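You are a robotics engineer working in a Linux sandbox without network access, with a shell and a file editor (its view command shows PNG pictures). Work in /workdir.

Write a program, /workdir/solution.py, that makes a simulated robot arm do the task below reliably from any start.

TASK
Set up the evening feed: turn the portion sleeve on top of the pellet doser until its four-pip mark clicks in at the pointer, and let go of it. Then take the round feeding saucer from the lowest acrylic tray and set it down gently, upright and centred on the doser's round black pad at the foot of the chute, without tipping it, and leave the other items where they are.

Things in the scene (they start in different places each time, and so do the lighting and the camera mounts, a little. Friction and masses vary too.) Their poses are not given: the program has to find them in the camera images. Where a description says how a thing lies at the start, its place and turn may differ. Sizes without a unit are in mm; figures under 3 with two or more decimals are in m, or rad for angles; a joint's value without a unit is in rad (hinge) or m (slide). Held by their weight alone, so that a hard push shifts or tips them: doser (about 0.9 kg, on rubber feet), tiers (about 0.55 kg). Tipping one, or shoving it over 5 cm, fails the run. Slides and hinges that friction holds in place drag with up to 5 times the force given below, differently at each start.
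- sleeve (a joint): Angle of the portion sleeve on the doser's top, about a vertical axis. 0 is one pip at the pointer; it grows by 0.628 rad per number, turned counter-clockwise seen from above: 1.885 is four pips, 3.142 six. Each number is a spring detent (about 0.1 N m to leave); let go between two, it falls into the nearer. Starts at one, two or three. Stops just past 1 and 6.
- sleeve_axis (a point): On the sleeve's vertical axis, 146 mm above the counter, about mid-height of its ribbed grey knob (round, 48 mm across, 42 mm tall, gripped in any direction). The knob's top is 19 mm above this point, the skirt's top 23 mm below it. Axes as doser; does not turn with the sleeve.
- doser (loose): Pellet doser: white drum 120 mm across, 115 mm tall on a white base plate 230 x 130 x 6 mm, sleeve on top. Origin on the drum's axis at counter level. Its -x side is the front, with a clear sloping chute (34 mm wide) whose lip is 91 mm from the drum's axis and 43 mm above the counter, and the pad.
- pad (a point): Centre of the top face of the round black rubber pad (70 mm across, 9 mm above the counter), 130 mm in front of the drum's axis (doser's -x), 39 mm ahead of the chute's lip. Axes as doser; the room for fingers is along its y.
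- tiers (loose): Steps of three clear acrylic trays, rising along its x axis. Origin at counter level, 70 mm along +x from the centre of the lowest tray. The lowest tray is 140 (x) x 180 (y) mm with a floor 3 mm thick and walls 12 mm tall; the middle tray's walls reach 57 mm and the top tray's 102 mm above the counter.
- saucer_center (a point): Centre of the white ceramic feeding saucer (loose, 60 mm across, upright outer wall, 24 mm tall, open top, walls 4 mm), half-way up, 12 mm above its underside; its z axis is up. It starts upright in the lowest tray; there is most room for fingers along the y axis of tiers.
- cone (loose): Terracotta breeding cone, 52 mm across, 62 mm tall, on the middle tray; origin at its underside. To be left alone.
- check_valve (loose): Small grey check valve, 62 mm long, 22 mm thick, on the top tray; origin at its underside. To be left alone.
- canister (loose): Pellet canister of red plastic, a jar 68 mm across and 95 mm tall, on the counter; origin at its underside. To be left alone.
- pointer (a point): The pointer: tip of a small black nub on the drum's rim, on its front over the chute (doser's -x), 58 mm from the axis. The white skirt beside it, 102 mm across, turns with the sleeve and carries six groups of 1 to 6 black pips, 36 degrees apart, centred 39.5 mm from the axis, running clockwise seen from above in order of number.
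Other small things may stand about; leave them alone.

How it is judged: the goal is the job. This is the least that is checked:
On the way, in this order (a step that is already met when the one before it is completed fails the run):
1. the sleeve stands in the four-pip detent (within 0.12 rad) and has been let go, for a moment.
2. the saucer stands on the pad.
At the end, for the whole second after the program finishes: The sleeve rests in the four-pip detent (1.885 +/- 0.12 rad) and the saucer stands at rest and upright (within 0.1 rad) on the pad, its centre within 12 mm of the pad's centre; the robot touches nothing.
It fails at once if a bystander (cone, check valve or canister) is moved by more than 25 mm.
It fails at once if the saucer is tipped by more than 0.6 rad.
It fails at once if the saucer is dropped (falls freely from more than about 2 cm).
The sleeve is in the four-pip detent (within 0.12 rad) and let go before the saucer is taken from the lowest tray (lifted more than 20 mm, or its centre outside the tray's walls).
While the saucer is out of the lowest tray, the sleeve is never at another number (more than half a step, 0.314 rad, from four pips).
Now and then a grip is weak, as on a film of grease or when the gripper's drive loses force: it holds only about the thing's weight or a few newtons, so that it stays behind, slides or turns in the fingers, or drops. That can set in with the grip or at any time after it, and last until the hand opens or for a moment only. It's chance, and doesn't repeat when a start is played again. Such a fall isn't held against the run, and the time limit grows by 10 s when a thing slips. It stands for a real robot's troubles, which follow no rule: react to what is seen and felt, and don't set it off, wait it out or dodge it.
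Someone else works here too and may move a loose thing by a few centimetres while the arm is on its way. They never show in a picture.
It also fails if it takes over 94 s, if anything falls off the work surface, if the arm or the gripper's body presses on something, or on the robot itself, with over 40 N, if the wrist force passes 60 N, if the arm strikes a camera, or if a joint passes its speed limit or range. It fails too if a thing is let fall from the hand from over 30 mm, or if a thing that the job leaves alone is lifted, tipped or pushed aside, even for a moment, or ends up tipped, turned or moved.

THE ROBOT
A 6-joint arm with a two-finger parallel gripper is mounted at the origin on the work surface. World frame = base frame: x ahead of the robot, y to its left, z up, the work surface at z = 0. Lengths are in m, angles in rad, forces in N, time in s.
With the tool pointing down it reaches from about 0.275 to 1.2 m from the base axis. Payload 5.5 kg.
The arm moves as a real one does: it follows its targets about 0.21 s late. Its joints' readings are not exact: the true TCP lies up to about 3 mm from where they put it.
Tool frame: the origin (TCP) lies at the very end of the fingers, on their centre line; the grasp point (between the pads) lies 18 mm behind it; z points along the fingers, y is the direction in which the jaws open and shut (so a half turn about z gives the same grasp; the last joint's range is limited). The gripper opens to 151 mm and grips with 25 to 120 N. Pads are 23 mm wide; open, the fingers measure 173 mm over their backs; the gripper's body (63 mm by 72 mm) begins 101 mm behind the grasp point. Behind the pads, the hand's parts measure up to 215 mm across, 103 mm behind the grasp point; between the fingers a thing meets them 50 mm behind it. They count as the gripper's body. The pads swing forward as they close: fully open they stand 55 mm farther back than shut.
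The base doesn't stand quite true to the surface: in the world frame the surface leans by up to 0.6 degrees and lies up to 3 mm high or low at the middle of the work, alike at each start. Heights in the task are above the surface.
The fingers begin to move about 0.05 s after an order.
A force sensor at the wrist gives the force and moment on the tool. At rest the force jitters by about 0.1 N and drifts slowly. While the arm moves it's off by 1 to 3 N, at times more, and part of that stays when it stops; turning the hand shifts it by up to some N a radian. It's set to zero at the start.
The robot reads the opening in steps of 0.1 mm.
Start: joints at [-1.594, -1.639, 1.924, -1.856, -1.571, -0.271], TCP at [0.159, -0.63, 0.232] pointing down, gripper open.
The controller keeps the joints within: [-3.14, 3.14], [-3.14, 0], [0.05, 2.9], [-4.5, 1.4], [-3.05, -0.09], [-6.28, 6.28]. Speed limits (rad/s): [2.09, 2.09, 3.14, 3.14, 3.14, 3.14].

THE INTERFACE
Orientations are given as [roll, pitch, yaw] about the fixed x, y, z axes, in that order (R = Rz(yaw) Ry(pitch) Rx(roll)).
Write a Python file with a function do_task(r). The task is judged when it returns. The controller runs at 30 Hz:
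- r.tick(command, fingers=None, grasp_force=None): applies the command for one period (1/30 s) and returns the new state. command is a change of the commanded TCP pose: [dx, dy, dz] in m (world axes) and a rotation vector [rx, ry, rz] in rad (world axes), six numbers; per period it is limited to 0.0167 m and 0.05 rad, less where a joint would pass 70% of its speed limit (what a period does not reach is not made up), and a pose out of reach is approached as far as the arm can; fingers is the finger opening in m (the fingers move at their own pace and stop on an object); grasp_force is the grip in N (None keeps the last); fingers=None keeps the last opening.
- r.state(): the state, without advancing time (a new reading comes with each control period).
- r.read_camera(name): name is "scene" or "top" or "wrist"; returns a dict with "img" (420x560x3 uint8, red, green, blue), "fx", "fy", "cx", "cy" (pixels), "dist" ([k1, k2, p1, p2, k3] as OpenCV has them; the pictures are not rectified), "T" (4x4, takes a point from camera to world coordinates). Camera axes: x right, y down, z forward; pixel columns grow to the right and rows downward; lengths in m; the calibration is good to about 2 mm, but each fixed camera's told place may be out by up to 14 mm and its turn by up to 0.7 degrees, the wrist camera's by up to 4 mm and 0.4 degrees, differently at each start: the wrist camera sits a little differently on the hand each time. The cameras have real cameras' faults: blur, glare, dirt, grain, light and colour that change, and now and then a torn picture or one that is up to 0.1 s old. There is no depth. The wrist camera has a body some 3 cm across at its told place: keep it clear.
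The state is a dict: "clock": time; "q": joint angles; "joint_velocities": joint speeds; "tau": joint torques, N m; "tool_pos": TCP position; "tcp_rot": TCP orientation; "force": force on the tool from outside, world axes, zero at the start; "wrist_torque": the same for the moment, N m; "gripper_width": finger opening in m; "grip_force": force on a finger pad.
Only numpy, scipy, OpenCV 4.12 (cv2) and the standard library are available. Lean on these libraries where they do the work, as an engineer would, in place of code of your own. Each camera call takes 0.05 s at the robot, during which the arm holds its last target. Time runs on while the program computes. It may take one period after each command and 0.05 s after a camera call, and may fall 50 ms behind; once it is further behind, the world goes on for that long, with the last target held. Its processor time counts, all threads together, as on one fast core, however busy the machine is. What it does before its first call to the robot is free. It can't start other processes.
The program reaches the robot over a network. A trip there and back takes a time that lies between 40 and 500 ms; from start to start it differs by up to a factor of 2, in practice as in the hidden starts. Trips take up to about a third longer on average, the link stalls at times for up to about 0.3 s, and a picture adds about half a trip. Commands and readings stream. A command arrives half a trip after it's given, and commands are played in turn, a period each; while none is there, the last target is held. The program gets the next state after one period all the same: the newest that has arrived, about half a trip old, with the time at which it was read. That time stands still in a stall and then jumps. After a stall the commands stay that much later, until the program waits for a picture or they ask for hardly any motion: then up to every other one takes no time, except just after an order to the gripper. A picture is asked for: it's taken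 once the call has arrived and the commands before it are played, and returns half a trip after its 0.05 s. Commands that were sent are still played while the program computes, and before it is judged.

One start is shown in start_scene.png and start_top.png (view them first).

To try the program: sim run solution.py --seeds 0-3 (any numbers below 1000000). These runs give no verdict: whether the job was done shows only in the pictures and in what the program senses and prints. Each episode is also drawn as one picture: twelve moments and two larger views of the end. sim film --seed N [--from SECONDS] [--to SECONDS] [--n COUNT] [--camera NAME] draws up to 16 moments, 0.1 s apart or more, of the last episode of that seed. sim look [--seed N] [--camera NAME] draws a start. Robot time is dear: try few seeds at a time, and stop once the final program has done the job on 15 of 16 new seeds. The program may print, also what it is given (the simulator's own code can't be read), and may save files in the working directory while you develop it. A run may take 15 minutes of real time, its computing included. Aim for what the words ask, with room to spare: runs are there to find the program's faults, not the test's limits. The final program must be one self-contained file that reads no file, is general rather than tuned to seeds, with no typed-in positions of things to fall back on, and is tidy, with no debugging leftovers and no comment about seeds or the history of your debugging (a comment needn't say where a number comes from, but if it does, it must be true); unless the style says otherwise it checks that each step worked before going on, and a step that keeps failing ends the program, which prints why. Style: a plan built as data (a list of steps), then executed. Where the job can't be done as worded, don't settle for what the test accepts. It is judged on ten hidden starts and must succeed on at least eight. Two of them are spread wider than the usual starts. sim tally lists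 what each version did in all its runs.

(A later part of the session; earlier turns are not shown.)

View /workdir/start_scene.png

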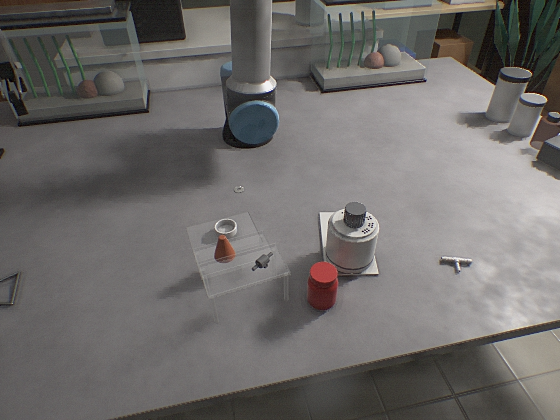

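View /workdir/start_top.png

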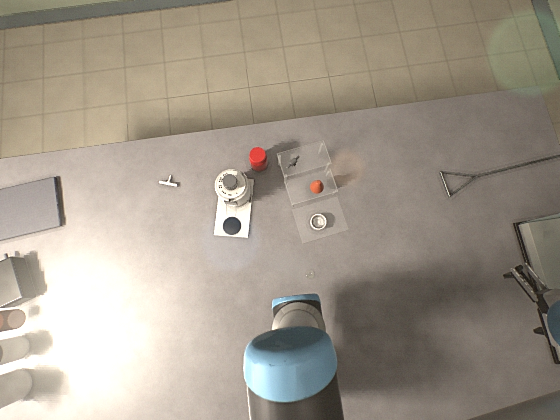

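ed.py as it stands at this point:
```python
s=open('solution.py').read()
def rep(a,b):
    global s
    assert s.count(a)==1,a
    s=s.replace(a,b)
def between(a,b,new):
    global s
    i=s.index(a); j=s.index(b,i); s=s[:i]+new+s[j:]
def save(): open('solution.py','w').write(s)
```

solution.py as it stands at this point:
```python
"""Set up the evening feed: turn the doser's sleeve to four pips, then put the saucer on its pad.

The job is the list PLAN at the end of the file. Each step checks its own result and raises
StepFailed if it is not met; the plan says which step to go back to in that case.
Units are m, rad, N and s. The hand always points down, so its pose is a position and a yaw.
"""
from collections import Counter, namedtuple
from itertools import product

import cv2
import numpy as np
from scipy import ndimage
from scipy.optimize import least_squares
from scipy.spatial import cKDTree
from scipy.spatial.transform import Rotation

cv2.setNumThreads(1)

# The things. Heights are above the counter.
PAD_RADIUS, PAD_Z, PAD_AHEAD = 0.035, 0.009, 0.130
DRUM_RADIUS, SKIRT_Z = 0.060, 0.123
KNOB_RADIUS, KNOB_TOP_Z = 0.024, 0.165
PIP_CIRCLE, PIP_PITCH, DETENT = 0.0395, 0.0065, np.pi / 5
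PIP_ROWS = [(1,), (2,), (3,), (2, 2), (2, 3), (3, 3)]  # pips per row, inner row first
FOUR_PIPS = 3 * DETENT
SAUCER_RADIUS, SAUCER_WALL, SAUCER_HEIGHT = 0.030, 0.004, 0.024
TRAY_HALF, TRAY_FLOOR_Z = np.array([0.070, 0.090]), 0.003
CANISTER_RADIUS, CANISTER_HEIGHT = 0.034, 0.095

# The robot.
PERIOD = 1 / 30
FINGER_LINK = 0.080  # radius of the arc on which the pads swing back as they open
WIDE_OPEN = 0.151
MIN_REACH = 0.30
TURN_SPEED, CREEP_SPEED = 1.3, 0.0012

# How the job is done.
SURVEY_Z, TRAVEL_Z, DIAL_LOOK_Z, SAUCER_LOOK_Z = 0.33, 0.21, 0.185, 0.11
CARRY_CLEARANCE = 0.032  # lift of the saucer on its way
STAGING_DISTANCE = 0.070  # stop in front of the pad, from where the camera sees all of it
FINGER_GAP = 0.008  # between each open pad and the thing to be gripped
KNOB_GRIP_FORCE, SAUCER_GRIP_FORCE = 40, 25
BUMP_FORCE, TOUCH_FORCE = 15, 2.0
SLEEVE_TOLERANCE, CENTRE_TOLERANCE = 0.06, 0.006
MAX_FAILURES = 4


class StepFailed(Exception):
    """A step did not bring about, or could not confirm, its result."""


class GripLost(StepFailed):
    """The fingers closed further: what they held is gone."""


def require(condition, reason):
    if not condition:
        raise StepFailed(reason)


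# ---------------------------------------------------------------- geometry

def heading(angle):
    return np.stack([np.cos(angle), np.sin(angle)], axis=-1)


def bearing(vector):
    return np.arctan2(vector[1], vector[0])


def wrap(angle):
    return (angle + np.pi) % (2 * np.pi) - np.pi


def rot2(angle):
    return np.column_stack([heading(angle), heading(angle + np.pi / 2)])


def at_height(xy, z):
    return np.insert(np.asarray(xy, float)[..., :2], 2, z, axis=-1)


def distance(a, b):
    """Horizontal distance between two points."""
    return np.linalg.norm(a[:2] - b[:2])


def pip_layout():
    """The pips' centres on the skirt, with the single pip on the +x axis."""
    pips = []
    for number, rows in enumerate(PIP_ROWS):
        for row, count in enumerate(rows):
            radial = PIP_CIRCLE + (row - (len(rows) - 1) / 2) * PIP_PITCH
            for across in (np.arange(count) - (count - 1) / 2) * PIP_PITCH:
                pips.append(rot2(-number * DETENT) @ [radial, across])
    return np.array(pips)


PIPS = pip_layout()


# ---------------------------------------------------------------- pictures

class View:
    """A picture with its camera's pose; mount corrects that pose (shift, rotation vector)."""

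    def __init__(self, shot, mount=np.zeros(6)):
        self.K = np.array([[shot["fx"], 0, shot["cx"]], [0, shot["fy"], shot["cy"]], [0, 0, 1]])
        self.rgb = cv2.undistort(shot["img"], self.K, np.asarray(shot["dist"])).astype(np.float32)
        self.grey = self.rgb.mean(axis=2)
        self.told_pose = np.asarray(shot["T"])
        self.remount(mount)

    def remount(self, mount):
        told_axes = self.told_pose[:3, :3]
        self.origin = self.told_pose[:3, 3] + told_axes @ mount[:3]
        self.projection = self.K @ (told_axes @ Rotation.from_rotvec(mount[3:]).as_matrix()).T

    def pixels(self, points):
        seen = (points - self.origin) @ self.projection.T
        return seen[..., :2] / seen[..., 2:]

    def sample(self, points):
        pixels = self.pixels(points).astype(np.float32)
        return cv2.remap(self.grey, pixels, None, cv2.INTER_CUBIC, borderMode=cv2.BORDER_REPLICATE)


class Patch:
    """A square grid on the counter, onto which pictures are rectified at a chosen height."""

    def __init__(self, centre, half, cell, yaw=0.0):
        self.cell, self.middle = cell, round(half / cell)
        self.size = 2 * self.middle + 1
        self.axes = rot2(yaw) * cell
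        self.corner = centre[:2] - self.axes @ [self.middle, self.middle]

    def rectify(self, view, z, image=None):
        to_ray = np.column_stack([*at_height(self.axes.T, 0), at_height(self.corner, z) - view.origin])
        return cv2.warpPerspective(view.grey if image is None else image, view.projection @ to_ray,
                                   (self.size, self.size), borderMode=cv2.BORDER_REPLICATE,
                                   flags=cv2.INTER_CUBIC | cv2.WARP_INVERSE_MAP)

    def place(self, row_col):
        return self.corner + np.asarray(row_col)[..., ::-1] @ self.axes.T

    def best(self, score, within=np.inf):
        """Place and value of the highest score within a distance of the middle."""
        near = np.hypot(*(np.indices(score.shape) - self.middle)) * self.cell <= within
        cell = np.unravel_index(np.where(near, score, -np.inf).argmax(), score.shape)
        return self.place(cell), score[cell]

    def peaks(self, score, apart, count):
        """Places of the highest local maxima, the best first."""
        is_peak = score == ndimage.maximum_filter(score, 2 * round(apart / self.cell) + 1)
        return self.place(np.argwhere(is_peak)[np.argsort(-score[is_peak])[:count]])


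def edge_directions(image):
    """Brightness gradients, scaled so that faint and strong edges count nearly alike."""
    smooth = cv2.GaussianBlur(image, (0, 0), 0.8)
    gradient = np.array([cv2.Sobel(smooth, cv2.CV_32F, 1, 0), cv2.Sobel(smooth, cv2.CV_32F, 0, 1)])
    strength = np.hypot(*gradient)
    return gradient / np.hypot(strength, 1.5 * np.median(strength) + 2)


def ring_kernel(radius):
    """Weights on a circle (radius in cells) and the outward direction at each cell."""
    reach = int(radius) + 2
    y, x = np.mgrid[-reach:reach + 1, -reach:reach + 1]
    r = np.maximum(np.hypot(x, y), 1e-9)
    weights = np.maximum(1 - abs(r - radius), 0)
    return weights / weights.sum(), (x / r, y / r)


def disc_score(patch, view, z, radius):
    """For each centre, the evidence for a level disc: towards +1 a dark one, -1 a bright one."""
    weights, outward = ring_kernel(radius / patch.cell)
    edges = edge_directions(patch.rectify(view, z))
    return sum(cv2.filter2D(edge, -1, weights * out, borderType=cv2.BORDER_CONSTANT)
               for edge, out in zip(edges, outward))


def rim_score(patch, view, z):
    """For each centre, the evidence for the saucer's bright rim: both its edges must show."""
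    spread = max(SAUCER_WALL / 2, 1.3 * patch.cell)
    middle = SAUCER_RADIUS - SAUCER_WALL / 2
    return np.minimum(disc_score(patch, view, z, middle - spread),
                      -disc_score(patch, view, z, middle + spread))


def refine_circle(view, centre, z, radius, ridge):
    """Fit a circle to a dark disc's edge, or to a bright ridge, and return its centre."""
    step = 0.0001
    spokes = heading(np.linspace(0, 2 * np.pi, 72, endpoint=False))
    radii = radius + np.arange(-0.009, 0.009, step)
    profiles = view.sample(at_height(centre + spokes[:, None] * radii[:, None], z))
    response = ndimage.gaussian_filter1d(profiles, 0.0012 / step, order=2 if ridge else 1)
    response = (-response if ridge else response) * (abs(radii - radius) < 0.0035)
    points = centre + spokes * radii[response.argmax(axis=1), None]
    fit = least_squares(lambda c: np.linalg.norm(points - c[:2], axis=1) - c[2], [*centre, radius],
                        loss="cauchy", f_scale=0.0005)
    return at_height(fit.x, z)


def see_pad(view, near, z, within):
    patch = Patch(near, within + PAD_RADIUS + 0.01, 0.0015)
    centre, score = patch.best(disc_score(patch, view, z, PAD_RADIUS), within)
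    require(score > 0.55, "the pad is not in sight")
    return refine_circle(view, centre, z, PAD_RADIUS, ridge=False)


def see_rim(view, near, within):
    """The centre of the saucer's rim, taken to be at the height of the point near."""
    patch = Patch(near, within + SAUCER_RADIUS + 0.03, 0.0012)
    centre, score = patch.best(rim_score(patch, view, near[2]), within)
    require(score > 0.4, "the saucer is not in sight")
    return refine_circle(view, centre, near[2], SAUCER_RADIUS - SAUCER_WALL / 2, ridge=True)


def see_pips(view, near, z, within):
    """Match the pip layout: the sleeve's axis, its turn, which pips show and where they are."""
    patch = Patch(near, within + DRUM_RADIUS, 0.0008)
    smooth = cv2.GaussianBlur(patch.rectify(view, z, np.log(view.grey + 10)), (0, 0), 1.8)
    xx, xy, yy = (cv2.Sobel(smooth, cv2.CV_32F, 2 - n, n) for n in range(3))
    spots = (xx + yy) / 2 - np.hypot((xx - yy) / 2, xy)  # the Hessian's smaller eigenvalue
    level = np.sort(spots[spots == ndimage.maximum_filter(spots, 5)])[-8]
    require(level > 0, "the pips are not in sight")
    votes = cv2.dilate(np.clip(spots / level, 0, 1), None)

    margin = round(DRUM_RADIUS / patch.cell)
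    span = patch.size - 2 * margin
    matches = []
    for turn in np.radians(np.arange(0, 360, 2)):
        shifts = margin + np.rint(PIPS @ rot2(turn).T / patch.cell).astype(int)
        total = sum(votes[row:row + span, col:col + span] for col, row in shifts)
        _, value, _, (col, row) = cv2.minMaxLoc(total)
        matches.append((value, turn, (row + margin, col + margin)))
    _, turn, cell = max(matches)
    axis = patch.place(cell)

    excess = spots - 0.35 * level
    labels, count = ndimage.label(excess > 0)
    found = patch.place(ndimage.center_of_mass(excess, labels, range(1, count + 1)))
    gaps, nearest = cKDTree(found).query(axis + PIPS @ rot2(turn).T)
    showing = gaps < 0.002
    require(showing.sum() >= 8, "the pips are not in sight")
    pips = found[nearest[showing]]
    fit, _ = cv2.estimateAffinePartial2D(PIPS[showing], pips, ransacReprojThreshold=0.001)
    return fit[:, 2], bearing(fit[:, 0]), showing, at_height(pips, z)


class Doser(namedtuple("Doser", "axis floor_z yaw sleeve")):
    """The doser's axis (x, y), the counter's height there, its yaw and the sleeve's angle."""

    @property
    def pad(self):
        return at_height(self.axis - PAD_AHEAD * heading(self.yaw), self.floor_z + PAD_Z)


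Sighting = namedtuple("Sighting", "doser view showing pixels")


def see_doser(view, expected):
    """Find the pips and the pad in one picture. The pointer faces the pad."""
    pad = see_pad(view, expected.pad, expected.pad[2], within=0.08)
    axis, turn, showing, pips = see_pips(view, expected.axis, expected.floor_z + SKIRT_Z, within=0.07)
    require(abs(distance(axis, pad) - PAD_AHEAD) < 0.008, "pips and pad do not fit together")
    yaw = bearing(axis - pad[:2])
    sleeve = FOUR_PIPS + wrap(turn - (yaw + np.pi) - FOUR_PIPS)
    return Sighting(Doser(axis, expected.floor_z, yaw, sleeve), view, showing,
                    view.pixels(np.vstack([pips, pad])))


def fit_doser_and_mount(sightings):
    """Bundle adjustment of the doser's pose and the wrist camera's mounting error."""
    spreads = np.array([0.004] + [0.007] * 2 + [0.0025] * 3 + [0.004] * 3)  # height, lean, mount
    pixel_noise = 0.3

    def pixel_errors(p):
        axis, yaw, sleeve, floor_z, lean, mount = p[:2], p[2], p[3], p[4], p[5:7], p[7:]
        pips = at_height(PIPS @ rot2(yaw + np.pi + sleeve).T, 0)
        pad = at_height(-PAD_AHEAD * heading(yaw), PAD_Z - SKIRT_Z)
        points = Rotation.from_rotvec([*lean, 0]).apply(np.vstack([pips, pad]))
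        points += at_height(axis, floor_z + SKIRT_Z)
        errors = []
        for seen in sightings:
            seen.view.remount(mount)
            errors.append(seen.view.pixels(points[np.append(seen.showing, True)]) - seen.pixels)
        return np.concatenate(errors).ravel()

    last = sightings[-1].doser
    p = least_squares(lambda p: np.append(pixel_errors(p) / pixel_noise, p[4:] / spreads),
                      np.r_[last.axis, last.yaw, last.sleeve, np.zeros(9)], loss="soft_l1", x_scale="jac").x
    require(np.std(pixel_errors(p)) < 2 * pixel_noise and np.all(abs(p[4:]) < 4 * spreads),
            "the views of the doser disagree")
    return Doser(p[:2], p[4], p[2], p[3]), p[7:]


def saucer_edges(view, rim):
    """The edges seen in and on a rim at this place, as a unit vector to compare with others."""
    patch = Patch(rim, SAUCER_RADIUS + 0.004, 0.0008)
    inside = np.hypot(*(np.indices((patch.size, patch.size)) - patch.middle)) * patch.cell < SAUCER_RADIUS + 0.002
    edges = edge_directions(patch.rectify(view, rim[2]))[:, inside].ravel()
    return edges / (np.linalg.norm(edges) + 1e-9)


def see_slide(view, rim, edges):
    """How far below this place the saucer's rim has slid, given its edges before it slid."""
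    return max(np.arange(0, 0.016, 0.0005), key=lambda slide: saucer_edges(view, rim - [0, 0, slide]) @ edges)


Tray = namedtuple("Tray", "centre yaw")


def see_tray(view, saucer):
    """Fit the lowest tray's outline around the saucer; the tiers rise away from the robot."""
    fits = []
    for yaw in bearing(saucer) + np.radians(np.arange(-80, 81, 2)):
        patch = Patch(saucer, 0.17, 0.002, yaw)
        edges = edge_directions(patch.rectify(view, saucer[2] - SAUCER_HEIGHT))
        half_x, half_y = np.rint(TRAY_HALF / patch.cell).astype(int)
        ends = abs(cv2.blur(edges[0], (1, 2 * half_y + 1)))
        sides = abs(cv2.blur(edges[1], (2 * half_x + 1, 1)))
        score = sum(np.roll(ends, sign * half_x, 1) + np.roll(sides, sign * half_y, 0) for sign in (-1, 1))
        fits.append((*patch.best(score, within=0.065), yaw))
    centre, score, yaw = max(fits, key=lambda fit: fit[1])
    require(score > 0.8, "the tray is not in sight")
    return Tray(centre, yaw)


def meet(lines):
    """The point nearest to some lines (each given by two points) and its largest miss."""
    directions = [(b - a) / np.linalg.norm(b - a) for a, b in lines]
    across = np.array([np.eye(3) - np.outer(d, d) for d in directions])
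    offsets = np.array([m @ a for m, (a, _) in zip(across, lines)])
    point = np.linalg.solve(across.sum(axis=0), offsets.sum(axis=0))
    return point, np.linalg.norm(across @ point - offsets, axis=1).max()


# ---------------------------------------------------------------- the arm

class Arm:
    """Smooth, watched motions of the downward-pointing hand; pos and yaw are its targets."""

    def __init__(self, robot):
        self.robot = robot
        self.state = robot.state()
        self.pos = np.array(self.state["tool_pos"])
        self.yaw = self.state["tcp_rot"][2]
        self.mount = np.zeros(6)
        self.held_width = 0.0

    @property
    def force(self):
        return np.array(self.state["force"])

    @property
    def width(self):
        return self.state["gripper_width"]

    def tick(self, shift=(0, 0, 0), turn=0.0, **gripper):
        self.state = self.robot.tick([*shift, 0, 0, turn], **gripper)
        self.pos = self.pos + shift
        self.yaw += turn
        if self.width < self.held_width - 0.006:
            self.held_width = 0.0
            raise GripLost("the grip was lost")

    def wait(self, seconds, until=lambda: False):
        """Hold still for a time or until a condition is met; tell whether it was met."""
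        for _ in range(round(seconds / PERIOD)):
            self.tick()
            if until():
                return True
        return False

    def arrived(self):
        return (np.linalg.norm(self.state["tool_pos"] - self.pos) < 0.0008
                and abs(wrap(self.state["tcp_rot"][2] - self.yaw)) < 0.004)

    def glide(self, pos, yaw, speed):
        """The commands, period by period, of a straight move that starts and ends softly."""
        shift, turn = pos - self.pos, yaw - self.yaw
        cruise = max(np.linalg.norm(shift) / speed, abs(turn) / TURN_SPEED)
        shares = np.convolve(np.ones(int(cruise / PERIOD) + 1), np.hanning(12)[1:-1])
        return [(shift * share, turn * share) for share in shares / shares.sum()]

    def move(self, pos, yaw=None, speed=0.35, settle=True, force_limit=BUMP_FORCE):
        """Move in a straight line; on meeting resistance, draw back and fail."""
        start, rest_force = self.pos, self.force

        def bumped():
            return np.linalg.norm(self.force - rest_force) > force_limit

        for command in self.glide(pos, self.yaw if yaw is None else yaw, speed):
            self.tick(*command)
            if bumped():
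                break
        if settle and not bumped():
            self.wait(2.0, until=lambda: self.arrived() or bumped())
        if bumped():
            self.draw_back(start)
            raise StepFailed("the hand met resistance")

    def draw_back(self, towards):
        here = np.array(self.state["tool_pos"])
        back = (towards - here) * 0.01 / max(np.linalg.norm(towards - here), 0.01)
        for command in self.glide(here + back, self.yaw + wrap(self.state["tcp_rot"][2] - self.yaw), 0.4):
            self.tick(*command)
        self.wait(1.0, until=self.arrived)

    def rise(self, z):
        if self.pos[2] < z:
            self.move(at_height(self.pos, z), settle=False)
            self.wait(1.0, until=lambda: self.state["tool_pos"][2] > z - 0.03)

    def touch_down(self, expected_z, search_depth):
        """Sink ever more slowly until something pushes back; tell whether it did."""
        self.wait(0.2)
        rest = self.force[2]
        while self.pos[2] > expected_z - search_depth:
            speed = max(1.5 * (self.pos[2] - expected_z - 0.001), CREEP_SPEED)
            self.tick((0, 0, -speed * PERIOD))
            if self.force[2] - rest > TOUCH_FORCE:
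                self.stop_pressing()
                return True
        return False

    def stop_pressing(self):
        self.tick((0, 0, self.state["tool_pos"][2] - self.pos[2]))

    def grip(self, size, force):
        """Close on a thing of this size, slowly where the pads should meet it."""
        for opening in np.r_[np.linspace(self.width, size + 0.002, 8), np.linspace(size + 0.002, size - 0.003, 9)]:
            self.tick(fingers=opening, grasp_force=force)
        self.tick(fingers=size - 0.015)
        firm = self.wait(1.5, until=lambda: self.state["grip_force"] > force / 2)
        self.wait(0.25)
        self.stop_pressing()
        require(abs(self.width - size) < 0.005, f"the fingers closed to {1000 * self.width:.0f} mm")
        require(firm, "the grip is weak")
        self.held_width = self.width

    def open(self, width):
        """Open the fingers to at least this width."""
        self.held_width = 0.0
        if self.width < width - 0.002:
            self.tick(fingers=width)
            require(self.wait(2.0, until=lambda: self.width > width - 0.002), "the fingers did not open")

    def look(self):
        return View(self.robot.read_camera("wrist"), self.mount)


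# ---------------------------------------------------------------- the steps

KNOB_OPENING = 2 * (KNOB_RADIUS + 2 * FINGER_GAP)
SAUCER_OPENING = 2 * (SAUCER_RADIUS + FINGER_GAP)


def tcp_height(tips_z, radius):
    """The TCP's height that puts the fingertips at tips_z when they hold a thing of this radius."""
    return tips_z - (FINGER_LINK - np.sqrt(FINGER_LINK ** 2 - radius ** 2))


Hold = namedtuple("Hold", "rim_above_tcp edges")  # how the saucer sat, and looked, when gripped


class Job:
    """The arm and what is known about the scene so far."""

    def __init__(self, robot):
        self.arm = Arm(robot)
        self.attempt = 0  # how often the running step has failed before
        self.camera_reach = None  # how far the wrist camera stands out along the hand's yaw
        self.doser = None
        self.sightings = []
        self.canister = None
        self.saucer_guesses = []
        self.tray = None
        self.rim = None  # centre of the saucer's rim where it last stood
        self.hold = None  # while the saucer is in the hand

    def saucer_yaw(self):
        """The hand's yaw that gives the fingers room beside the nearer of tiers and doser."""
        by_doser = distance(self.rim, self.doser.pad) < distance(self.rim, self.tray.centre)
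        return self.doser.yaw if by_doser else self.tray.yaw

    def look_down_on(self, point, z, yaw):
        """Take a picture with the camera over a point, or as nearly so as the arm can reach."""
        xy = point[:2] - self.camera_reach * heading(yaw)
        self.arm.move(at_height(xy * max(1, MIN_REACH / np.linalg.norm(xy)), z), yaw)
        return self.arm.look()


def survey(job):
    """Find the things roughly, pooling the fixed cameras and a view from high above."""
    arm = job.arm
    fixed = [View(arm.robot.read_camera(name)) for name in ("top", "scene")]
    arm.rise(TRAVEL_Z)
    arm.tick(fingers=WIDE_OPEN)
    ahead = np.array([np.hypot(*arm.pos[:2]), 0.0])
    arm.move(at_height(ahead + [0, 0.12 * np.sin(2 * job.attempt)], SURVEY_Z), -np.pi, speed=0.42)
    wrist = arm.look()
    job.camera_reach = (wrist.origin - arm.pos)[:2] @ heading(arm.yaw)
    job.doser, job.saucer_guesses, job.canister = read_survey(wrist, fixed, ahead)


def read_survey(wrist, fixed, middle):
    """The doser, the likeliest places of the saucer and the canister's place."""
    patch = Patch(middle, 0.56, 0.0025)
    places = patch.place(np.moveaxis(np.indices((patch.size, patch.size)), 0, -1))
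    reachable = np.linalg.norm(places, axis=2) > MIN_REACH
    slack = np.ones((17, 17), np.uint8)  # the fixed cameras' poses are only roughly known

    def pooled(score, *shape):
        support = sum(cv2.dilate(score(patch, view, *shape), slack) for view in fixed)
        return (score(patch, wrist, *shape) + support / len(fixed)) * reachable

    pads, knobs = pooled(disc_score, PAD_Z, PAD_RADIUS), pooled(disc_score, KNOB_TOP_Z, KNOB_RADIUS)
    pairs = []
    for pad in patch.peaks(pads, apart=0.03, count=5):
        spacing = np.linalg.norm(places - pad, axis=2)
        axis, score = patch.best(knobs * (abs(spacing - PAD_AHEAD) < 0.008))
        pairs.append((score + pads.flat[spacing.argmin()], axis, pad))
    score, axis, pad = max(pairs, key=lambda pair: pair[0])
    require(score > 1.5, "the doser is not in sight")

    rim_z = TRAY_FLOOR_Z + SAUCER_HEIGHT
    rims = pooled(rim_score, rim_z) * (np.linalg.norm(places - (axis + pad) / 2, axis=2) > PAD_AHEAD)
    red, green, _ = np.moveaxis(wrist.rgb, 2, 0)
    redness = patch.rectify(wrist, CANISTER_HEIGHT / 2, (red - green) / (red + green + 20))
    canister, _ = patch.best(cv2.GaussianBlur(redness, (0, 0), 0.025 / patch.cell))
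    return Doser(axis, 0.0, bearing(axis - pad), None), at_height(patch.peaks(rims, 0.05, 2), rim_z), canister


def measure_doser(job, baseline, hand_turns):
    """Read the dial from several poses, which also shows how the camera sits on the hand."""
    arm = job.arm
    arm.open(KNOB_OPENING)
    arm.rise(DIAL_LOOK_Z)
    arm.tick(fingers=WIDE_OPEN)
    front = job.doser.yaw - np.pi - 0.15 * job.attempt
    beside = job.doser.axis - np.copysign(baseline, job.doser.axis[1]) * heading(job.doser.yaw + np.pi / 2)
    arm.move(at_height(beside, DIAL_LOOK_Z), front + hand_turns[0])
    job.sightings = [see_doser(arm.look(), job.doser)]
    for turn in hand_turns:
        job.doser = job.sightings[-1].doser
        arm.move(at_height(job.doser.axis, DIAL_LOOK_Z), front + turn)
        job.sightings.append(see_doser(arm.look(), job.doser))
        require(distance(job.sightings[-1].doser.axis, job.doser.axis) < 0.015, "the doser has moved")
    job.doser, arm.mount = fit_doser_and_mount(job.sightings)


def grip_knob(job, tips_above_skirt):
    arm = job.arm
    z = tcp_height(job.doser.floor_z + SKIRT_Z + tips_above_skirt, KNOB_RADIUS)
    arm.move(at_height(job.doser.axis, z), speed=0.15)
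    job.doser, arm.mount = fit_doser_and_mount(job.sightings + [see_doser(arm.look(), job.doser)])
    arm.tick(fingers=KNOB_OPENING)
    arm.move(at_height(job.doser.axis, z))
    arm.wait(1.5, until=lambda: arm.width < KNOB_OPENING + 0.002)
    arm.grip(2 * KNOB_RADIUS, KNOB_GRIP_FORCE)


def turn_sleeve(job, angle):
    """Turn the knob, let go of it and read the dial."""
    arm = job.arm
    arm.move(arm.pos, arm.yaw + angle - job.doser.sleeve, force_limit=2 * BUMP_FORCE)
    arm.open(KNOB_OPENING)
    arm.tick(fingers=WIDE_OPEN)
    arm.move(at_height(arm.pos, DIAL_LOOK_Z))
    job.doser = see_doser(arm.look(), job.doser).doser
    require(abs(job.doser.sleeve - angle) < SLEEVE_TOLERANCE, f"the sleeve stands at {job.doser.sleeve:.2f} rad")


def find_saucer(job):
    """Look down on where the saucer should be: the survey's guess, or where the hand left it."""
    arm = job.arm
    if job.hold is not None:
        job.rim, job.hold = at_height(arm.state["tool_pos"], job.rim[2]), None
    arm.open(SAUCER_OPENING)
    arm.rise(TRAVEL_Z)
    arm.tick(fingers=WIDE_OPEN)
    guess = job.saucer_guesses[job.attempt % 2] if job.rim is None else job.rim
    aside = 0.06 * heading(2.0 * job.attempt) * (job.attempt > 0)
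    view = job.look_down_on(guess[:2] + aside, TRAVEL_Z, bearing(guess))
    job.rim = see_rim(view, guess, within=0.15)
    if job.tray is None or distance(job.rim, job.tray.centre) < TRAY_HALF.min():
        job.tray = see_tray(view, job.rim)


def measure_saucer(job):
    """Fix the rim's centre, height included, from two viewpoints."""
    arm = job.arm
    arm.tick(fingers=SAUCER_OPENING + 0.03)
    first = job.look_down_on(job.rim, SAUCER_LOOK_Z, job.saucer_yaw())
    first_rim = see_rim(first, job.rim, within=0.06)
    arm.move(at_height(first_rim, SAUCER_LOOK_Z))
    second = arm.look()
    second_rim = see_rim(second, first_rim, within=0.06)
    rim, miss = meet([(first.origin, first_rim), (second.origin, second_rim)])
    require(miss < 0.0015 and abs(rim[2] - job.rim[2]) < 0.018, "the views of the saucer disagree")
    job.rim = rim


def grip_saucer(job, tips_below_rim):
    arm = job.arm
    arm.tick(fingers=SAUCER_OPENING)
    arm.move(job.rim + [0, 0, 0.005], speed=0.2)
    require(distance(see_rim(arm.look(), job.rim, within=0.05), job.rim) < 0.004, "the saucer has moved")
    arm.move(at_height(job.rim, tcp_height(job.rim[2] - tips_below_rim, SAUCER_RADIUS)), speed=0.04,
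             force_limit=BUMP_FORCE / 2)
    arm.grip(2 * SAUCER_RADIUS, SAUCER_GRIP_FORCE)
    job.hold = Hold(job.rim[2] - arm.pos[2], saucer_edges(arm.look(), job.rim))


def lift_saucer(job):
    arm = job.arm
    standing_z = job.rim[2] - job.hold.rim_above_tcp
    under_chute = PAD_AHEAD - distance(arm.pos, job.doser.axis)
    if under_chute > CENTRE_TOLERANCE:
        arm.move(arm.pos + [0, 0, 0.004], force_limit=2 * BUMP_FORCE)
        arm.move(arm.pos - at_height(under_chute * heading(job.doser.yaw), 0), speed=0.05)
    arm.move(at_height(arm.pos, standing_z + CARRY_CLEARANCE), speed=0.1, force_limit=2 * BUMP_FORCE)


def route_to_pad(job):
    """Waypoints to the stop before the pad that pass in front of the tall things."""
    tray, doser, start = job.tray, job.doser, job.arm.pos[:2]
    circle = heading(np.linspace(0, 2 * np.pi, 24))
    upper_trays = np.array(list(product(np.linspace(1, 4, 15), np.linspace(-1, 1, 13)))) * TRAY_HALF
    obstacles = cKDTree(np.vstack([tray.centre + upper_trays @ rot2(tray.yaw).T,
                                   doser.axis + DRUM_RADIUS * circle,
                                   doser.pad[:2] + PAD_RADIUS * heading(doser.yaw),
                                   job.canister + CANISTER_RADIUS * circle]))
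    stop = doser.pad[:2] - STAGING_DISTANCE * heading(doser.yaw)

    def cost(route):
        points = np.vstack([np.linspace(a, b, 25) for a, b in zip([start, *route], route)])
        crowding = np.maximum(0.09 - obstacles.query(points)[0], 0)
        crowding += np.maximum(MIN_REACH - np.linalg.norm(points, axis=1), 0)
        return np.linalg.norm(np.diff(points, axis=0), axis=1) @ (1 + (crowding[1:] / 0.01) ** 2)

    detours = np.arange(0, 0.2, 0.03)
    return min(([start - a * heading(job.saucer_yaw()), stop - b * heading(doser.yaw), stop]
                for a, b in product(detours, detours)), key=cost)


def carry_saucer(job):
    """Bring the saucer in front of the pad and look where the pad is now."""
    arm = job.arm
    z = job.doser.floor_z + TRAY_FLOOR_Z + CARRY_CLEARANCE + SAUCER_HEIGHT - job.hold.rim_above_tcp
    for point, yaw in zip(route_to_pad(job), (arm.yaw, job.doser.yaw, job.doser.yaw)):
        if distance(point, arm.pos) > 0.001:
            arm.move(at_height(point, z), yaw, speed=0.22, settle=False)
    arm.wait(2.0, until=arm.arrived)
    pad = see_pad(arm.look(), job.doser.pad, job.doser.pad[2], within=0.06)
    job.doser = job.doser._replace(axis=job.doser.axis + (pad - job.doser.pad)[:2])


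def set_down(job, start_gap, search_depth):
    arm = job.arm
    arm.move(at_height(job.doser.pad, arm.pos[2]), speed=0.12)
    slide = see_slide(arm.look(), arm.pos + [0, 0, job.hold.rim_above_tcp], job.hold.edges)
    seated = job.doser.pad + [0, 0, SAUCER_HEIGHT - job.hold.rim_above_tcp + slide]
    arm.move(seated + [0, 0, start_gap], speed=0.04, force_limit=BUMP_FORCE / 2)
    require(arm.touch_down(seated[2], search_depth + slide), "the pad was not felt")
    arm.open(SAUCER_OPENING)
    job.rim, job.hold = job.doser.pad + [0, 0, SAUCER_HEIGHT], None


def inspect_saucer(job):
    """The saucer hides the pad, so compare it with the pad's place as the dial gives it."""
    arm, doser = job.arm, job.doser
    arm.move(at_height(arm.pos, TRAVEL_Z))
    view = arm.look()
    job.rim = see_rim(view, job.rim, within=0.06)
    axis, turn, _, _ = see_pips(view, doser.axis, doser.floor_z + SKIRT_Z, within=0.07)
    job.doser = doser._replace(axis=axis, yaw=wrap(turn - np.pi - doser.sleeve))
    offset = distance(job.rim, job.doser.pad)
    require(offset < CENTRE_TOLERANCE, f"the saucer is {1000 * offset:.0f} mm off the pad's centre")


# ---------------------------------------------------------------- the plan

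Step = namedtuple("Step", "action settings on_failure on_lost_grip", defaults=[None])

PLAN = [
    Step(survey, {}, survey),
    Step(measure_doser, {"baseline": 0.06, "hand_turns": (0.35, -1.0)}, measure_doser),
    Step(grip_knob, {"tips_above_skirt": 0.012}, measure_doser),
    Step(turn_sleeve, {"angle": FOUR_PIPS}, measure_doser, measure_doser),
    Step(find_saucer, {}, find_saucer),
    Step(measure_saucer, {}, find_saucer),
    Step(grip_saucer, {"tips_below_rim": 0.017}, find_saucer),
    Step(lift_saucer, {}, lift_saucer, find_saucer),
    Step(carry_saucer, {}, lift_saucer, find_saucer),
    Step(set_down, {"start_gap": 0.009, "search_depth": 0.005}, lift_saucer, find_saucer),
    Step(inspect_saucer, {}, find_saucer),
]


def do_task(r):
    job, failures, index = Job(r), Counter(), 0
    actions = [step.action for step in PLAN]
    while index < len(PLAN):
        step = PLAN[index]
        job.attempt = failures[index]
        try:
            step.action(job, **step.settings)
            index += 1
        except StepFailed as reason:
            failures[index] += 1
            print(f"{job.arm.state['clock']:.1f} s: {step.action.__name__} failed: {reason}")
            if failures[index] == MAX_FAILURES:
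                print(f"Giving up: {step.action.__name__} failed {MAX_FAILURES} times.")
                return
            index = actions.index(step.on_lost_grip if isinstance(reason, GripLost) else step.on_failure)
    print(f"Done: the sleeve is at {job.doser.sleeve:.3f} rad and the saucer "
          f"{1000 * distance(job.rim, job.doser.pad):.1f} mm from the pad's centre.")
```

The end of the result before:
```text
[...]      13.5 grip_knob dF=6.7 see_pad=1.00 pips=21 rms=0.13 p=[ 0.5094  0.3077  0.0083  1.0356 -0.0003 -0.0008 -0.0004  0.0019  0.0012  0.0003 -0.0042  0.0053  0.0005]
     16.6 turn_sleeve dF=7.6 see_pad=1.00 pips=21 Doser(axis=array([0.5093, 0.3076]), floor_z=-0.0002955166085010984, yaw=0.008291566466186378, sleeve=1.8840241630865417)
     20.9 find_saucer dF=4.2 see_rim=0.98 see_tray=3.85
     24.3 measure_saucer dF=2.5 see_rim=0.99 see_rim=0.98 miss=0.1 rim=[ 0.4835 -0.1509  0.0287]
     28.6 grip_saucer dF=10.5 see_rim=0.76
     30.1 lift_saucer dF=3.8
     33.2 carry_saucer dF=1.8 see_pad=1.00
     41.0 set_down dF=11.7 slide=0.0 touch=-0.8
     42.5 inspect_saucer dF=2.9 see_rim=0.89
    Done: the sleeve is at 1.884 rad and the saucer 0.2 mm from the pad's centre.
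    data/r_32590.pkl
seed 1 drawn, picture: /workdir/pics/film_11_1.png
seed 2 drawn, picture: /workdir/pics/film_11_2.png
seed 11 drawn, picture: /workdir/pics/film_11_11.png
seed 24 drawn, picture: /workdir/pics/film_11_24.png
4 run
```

```bash
cd /workdir; cat > e2.py <<'E'
from ed import *
rep("def saucer_edges(view, rim):","def saucer_edges(view, rim, yaw):")
rep("SAUCER_RADIUS + 0.004, 0.0008)","SAUCER_RADIUS + 0.004, 0.0008, yaw)")
rep("def see_slide(view, rim, edges)","def see_slide(view, rim, yaw, edges)")
rep("    return max(np.arange(0, 0.016, 0.0005), key=lambda slide: saucer_edges(view, rim - [0, 0, slide]) @ edges)","    slides = np.arange(0, 0.016, 0.0005)\n    return max(slides, key=lambda slide: saucer_edges(view, rim - [0, 0, slide], yaw) @ edges)")
rep("saucer_edges(arm.look(), job.rim)","saucer_edges(arm.look(), job.rim, arm.yaw)")
rep("job.hold.rim_above_tcp], job.hold.edges)","job.hold.rim_above_tcp], arm.yaw, job.hold.edges)")
rep('"search_depth": 0.005','"search_depth": 0.008')
rep("(self.pos[2] - expected_z - 0.001)","(self.pos[2] - expected_z)")
save()
E
python3 e2.py; cat solution.py tail.py > dev.py; sim run dev.py --seeds 100-105 | cut -c1-230
```

View /workdir/pics/film_11_11.png

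```text
seed 100: ran (44.28 s, 0.9 s of it while the program computed)
  peaks (forces smoothed over 0.04 s; joint_speed as a share of its limit): {'wrist_N': 12.19, 'joint_speed': 0.56}
  printed:
      3.4 survey dF=4.0 read_survey=2.76
      9.3 measure_doser dF=2.7 see_pad=1.00 pips=21 see_pad=0.99 pips=19 see_pad=1.00 pips=21 rms=0.09 p=[ 0.5541 -0.1811 -0.3594  1.2493  0.0032  0.0024 -0.0025  0.0003 -0.0035  0.0003  0.0003 -0.0008 -0.0055]
     13.0 grip_knob dF=8.7 see_pad=1.00 pips=20 rms=0.10 p=[ 0.5541 -0.1811 -0.3605  1.2508  0.0034 -0.0005 -0.0038  0.0006 -0.0042  0.0003 -0.0022 -0.0016 -0.006 ]
     15.9 turn_sleeve dF=11.9 see_pad=1.00 pips=21 Doser(axis=array([ 0.5542, -0.1811]), floor_z=0.0033889480626989885, yaw=-0.36046214678726696, sleeve=1.8808279182496044)
     21.0 find_saucer dF=4.0 see_rim=0.98 see_tray=3.80
     24.2 measure_saucer dF=2.8 see_rim=0.96 see_rim=0.97 miss=0.1 rim=[0.4643 0.2969 0.0246]
     28.6 grip_saucer dF=7.1 see_rim=0.68
     30.0 lift_saucer dF=3.7
     33.2 carry_saucer dF=2.0 see_pad=0.99
     41.0 set_down dF=13.5 slide=0.0 touch=-1.7
     42.5 inspect_saucer dF=2.3 see_rim=0.94
    Done: the sleeve is at 1.881 rad and the saucer 0.9 mm from the pad's centre.
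    data/r_33509.pkl
seed 101: ran (43.57 s, 0.91 s of it while the program computed)
  peaks (forces smoothed over 0.04 s; joint_speed as a share of its limit): {'wrist_N': 10.66, 'joint_speed': 0.56}
  printed:
      3.5 survey dF=4.7 read_survey=3.06
      9.6 measure_doser dF=3.1 see_pad=1.00 pips=15 see_pad=1.00 pips=21 see_pad=1.00 pips=21 rms=0.12 p=[ 0.617   0.2304  0.0777  1.2504  0.0017  0.0007  0.0002 -0.0003 -0.0027  0.      0.0004 -0.0006  0.0014]
     13.2 grip_knob dF=6.5 see_pad=1.00 pips=21 rms=0.11 p=[ 0.617   0.2304  0.0767  1.2514  0.0018 -0.0001 -0.0005 -0.0004 -0.0027  0.      0.0003 -0.0002  0.0015]
     16.1 turn_sleeve dF=11.3 see_pad=1.00 pips=21 Doser(axis=array([0.6169, 0.2303]), floor_z=0.00182828684601339, yaw=0.07716983576040574, sleeve=1.8833932266114175)
     20.3 find_saucer dF=5.8 see_rim=0.99 see_tray=3.65
     23.6 measure_saucer dF=3.2 see_rim=0.99 see_rim=0.98 miss=0.1 rim=[ 0.5512 -0.2571  0.0309]
     27.9 grip_saucer dF=10.2 see_rim=0.81
     29.4 lift_saucer dF=3.3
     33.1 carry_saucer dF=1.8 see_pad=1.00
     40.2 set_down dF=12.1 slide=0.0 touch=-1.1
     41.8 inspect_saucer dF=2.5 see_rim=0.93
    Done: the sleeve is at 1.883 rad and the saucer 0.5 mm from the pad's centre.
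    data/r_31829.pkl
seed 102: ran (42.17 s, 0.86 s of it while the program computed)
  peaks (forces smoothed over 0.04 s; joint_speed as a share of its limit): {'wrist_N': 8.1, 'joint_speed': 0.56}; upsets: ['doser was moved 26 mm at 5.2 s']
  printed:
      3.3 survey dF=2.8 read_survey=2.80
      9.5 measure_doser dF=2.7 see_pad=1.00 pips=21 see_pad=1.00 pips=17 see_pad=1.00 pips=21 rms=0.12 p=[ 0.6445 -0.2606 -0.1579  0.8273  0.0009  0.0018 -0.0025  0.0007  0.0002  0.0004 -0.0003 -0.0019  0.0004]
     13.0 grip_knob dF=6.0 see_pad=0.99 pips=21 rms=0.12 p=[ 0.6444 -0.2606 -0.1575  0.8265  0.001  -0.     -0.0033  0.0016 -0.0002  0.0003 -0.0016 -0.005  -0.0003]
     16.3 turn_sleeve dF=7.3 see_pad=1.00 pips=21 Doser(axis=array([ 0.6444, -0.2604]), floor_z=0.0009663531401889058, yaw=-0.1550439763975647, sleeve=1.881142799675918)
     20.5 find_saucer dF=1.6 see_rim=0.96 see_tray=3.33
     23.6 measure_saucer dF=2.7 see_rim=0.92 see_rim=0.92 miss=0.0 rim=[0.547  0.1628 0.0233]
     27.8 grip_saucer dF=8.2 see_rim=0.65
     29.3 lift_saucer dF=3.0
     32.0 carry_saucer dF=1.7 see_pad=0.99
     38.9 set_down dF=8.9 slide=0.0 touch=-0.9
     40.4 inspect_saucer dF=2.3 see_rim=0.92
    Done: the sleeve is at 1.881 rad and the saucer 0.6 mm from the pad's centre.
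    data/r_32027.pkl
seed 103: ran (40.84 s, 0.94 s of it while the program computed)
  peaks (forces smoothed over 0.04 s; joint_speed as a share of its limit): {'wrist_N': 8.28, 'joint_speed': 0.65}; upsets: ['doser was moved 18 mm at 4.9 s']
  printed:
      3.4 survey dF=3.8 read_survey=3.19
      9.1 measure_doser dF=2.4 see_pad=1.00 pips=11 see_pad=1.00 pips=17 see_pad=1.00 pips=21 rms=0.15 p=[ 0.552   0.17    0.2878  0.6266  0.0012 -0.0002 -0.0006 -0.0018 -0.0027 -0.0002  0.0006 -0.0004 -0.0011]
     12.4 grip_knob dF=7.0 see_pad=1.00 pips=21 rms=0.14 p=[ 0.5519  0.17    0.2887  0.6255  0.001  -0.0003 -0.0007 -0.0016 -0.0031 -0.0003 -0.0005 -0.0011 -0.0014]
     15.7 turn_sleeve dF=8.5 see_pad=1.00 pips=21 Doser(axis=array([0.5518, 0.1699]), floor_z=0.001019966813845491, yaw=0.288398158762717, sleeve=1.8830943327771692)
     19.1 find_saucer dF=3.0 see_rim=0.99 see_tray=3.62
     22.0 measure_saucer dF=2.7 see_rim=0.99 see_rim=0.99 miss=0.1 rim=[ 0.3808 -0.2036  0.029 ]
     25.9 grip_saucer dF=8.6 see_rim=0.96
     27.2 lift_saucer dF=4.0
     29.9 carry_saucer dF=2.1 see_pad=0.99
     37.7 set_down dF=9.7 slide=1.0 touch=-2.2
     39.2 inspect_saucer dF=3.1 see_rim=0.96
    Done: the sleeve is at 1.883 rad and the saucer 0.4 mm from the pad's centre.
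    data/r_32575.pkl
seed 104: ran (40.69 s, 1.02 s of it while the program computed)
  peaks (forces smoothed over 0.04 s; joint_speed as a share of its limit): {'wrist_N': 9.2, 'joint_speed': 0.56}
  printed:
      3.2 survey dF=3.1 read_survey=2.95
      8.7 measure_doser dF=2.7 see_pad=1.00 pips=20 see_pad=1.00 pips=15 see_pad=1.00 pips=16 rms=0.15 p=[ 0.5986 -0.2028 -0.2945  0.6248  0.0042  0.0009 -0.0024  0.0013 -0.0029  0.0005 -0.0004 -0.002  -0.0023]
     11.9 grip_knob dF=8.1 see_pad=1.00 pips=13 rms=0.14 p=[ 0.5986 -0.2028 -0.294   0.6242  0.0042 -0.0003 -0.0044  0.0017 -0.0039  0.0004 -0.0035 -0.0034 -0.0028]
     15.2 turn_sleeve dF=8.0 see_pad=1.00 pips=17 Doser(axis=array([ 0.5985, -0.2027]), floor_z=0.004151980946701141, yaw=-0.2924258172953629, sleeve=1.879717720506874)
     19.4 find_saucer dF=3.1 see_rim=0.97 see_tray=3.48
     22.4 measure_saucer dF=2.6 see_rim=0.98 see_rim=0.92 miss=0.1 rim=[0.475  0.1711 0.0263]
     26.4 grip_saucer dF=8.9 see_rim=0.73
     27.6 lift_saucer dF=3.0
     30.3 carry_saucer dF=2.2 see_pad=0.99
     37.6 set_down dF=10.5 slide=0.0 touch=-1.7
     39.0 inspect_saucer dF=2.7 see_rim=0.92
    Done: the sleeve is at 1.880 rad and the saucer 1.0 mm from the pad's centre.
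    data/r_33891.pkl
seed 105: ran (40.79 s, 0.92 s of it while the program computed)
  peaks (forces smoothed over 0.04 s; joint_speed as a share of its limit): {'wrist_N': 8.43, 'joint_speed': 0.56}; upsets: ['doser was moved 29 mm at 4.9 s']
  printed:
      3.2 survey dF=4.2 read_survey=3.17
      8.6 measure_doser dF=2.9 see_pad=1.00 pips=18 see_pad=1.00 pips=16 see_pad=1.00 pips=21 rms=0.15 p=[ 0.6418 -0.1705  0.0052  0.319   0.0041 -0.0033 -0.0022 -0.0032 -0.0005  0.0011 -0.0008 -0.0003  0.0044]
     12.0 grip_knob dF=7.3 see_pad=1.00 pips=21 rms=0.14 p=[ 0.6417 -0.1705  0.0067  0.3173  0.0041 -0.0033 -0.0028 -0.0025 -0.001   0.0009 -0.0025 -0.0025  0.0041]
     15.7 turn_sleeve dF=8.5 see_pad=1.00 pips=21 Doser(axis=array([ 0.6416, -0.1705]), floor_z=0.004112708757450106, yaw=0.011181966926780626, sleeve=1.8797929623189065)
     19.4 find_saucer dF=5.1 see_rim=0.99 see_tray=3.66
     22.5 measure_saucer dF=3.0 see_rim=0.99 see_rim=0.95 miss=0.1 rim=[0.5346 0.1394 0.0262]
     26.7 grip_saucer dF=11.9 see_rim=0.71
     27.9 lift_saucer dF=3.3
     30.3 carry_saucer dF=1.9 see_pad=1.00
     37.7 set_down dF=10.2 slide=0.0 touch=-1.9
     39.1 inspect_saucer dF=2.6 see_rim=0.93
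    Done: the sleeve is at 1.880 rad and the saucer 0.8 mm from the pad's centre.
    data/r_31627.pkl
seed 100 drawn, picture: /workdir/pics/film_17_100.png
seed 101 drawn, picture: /workdir/pics/film_17_101.png
seed 102 drawn, picture: /workdir/pics/film_17_102.png
seed 103 drawn, picture: /workdir/pics/film_17_103.png
seed 104 drawn, picture: /workdir/pics/film_17_104.png
seed 105 drawn, picture: /workdir/pics/film_17_105.png
6 run
```

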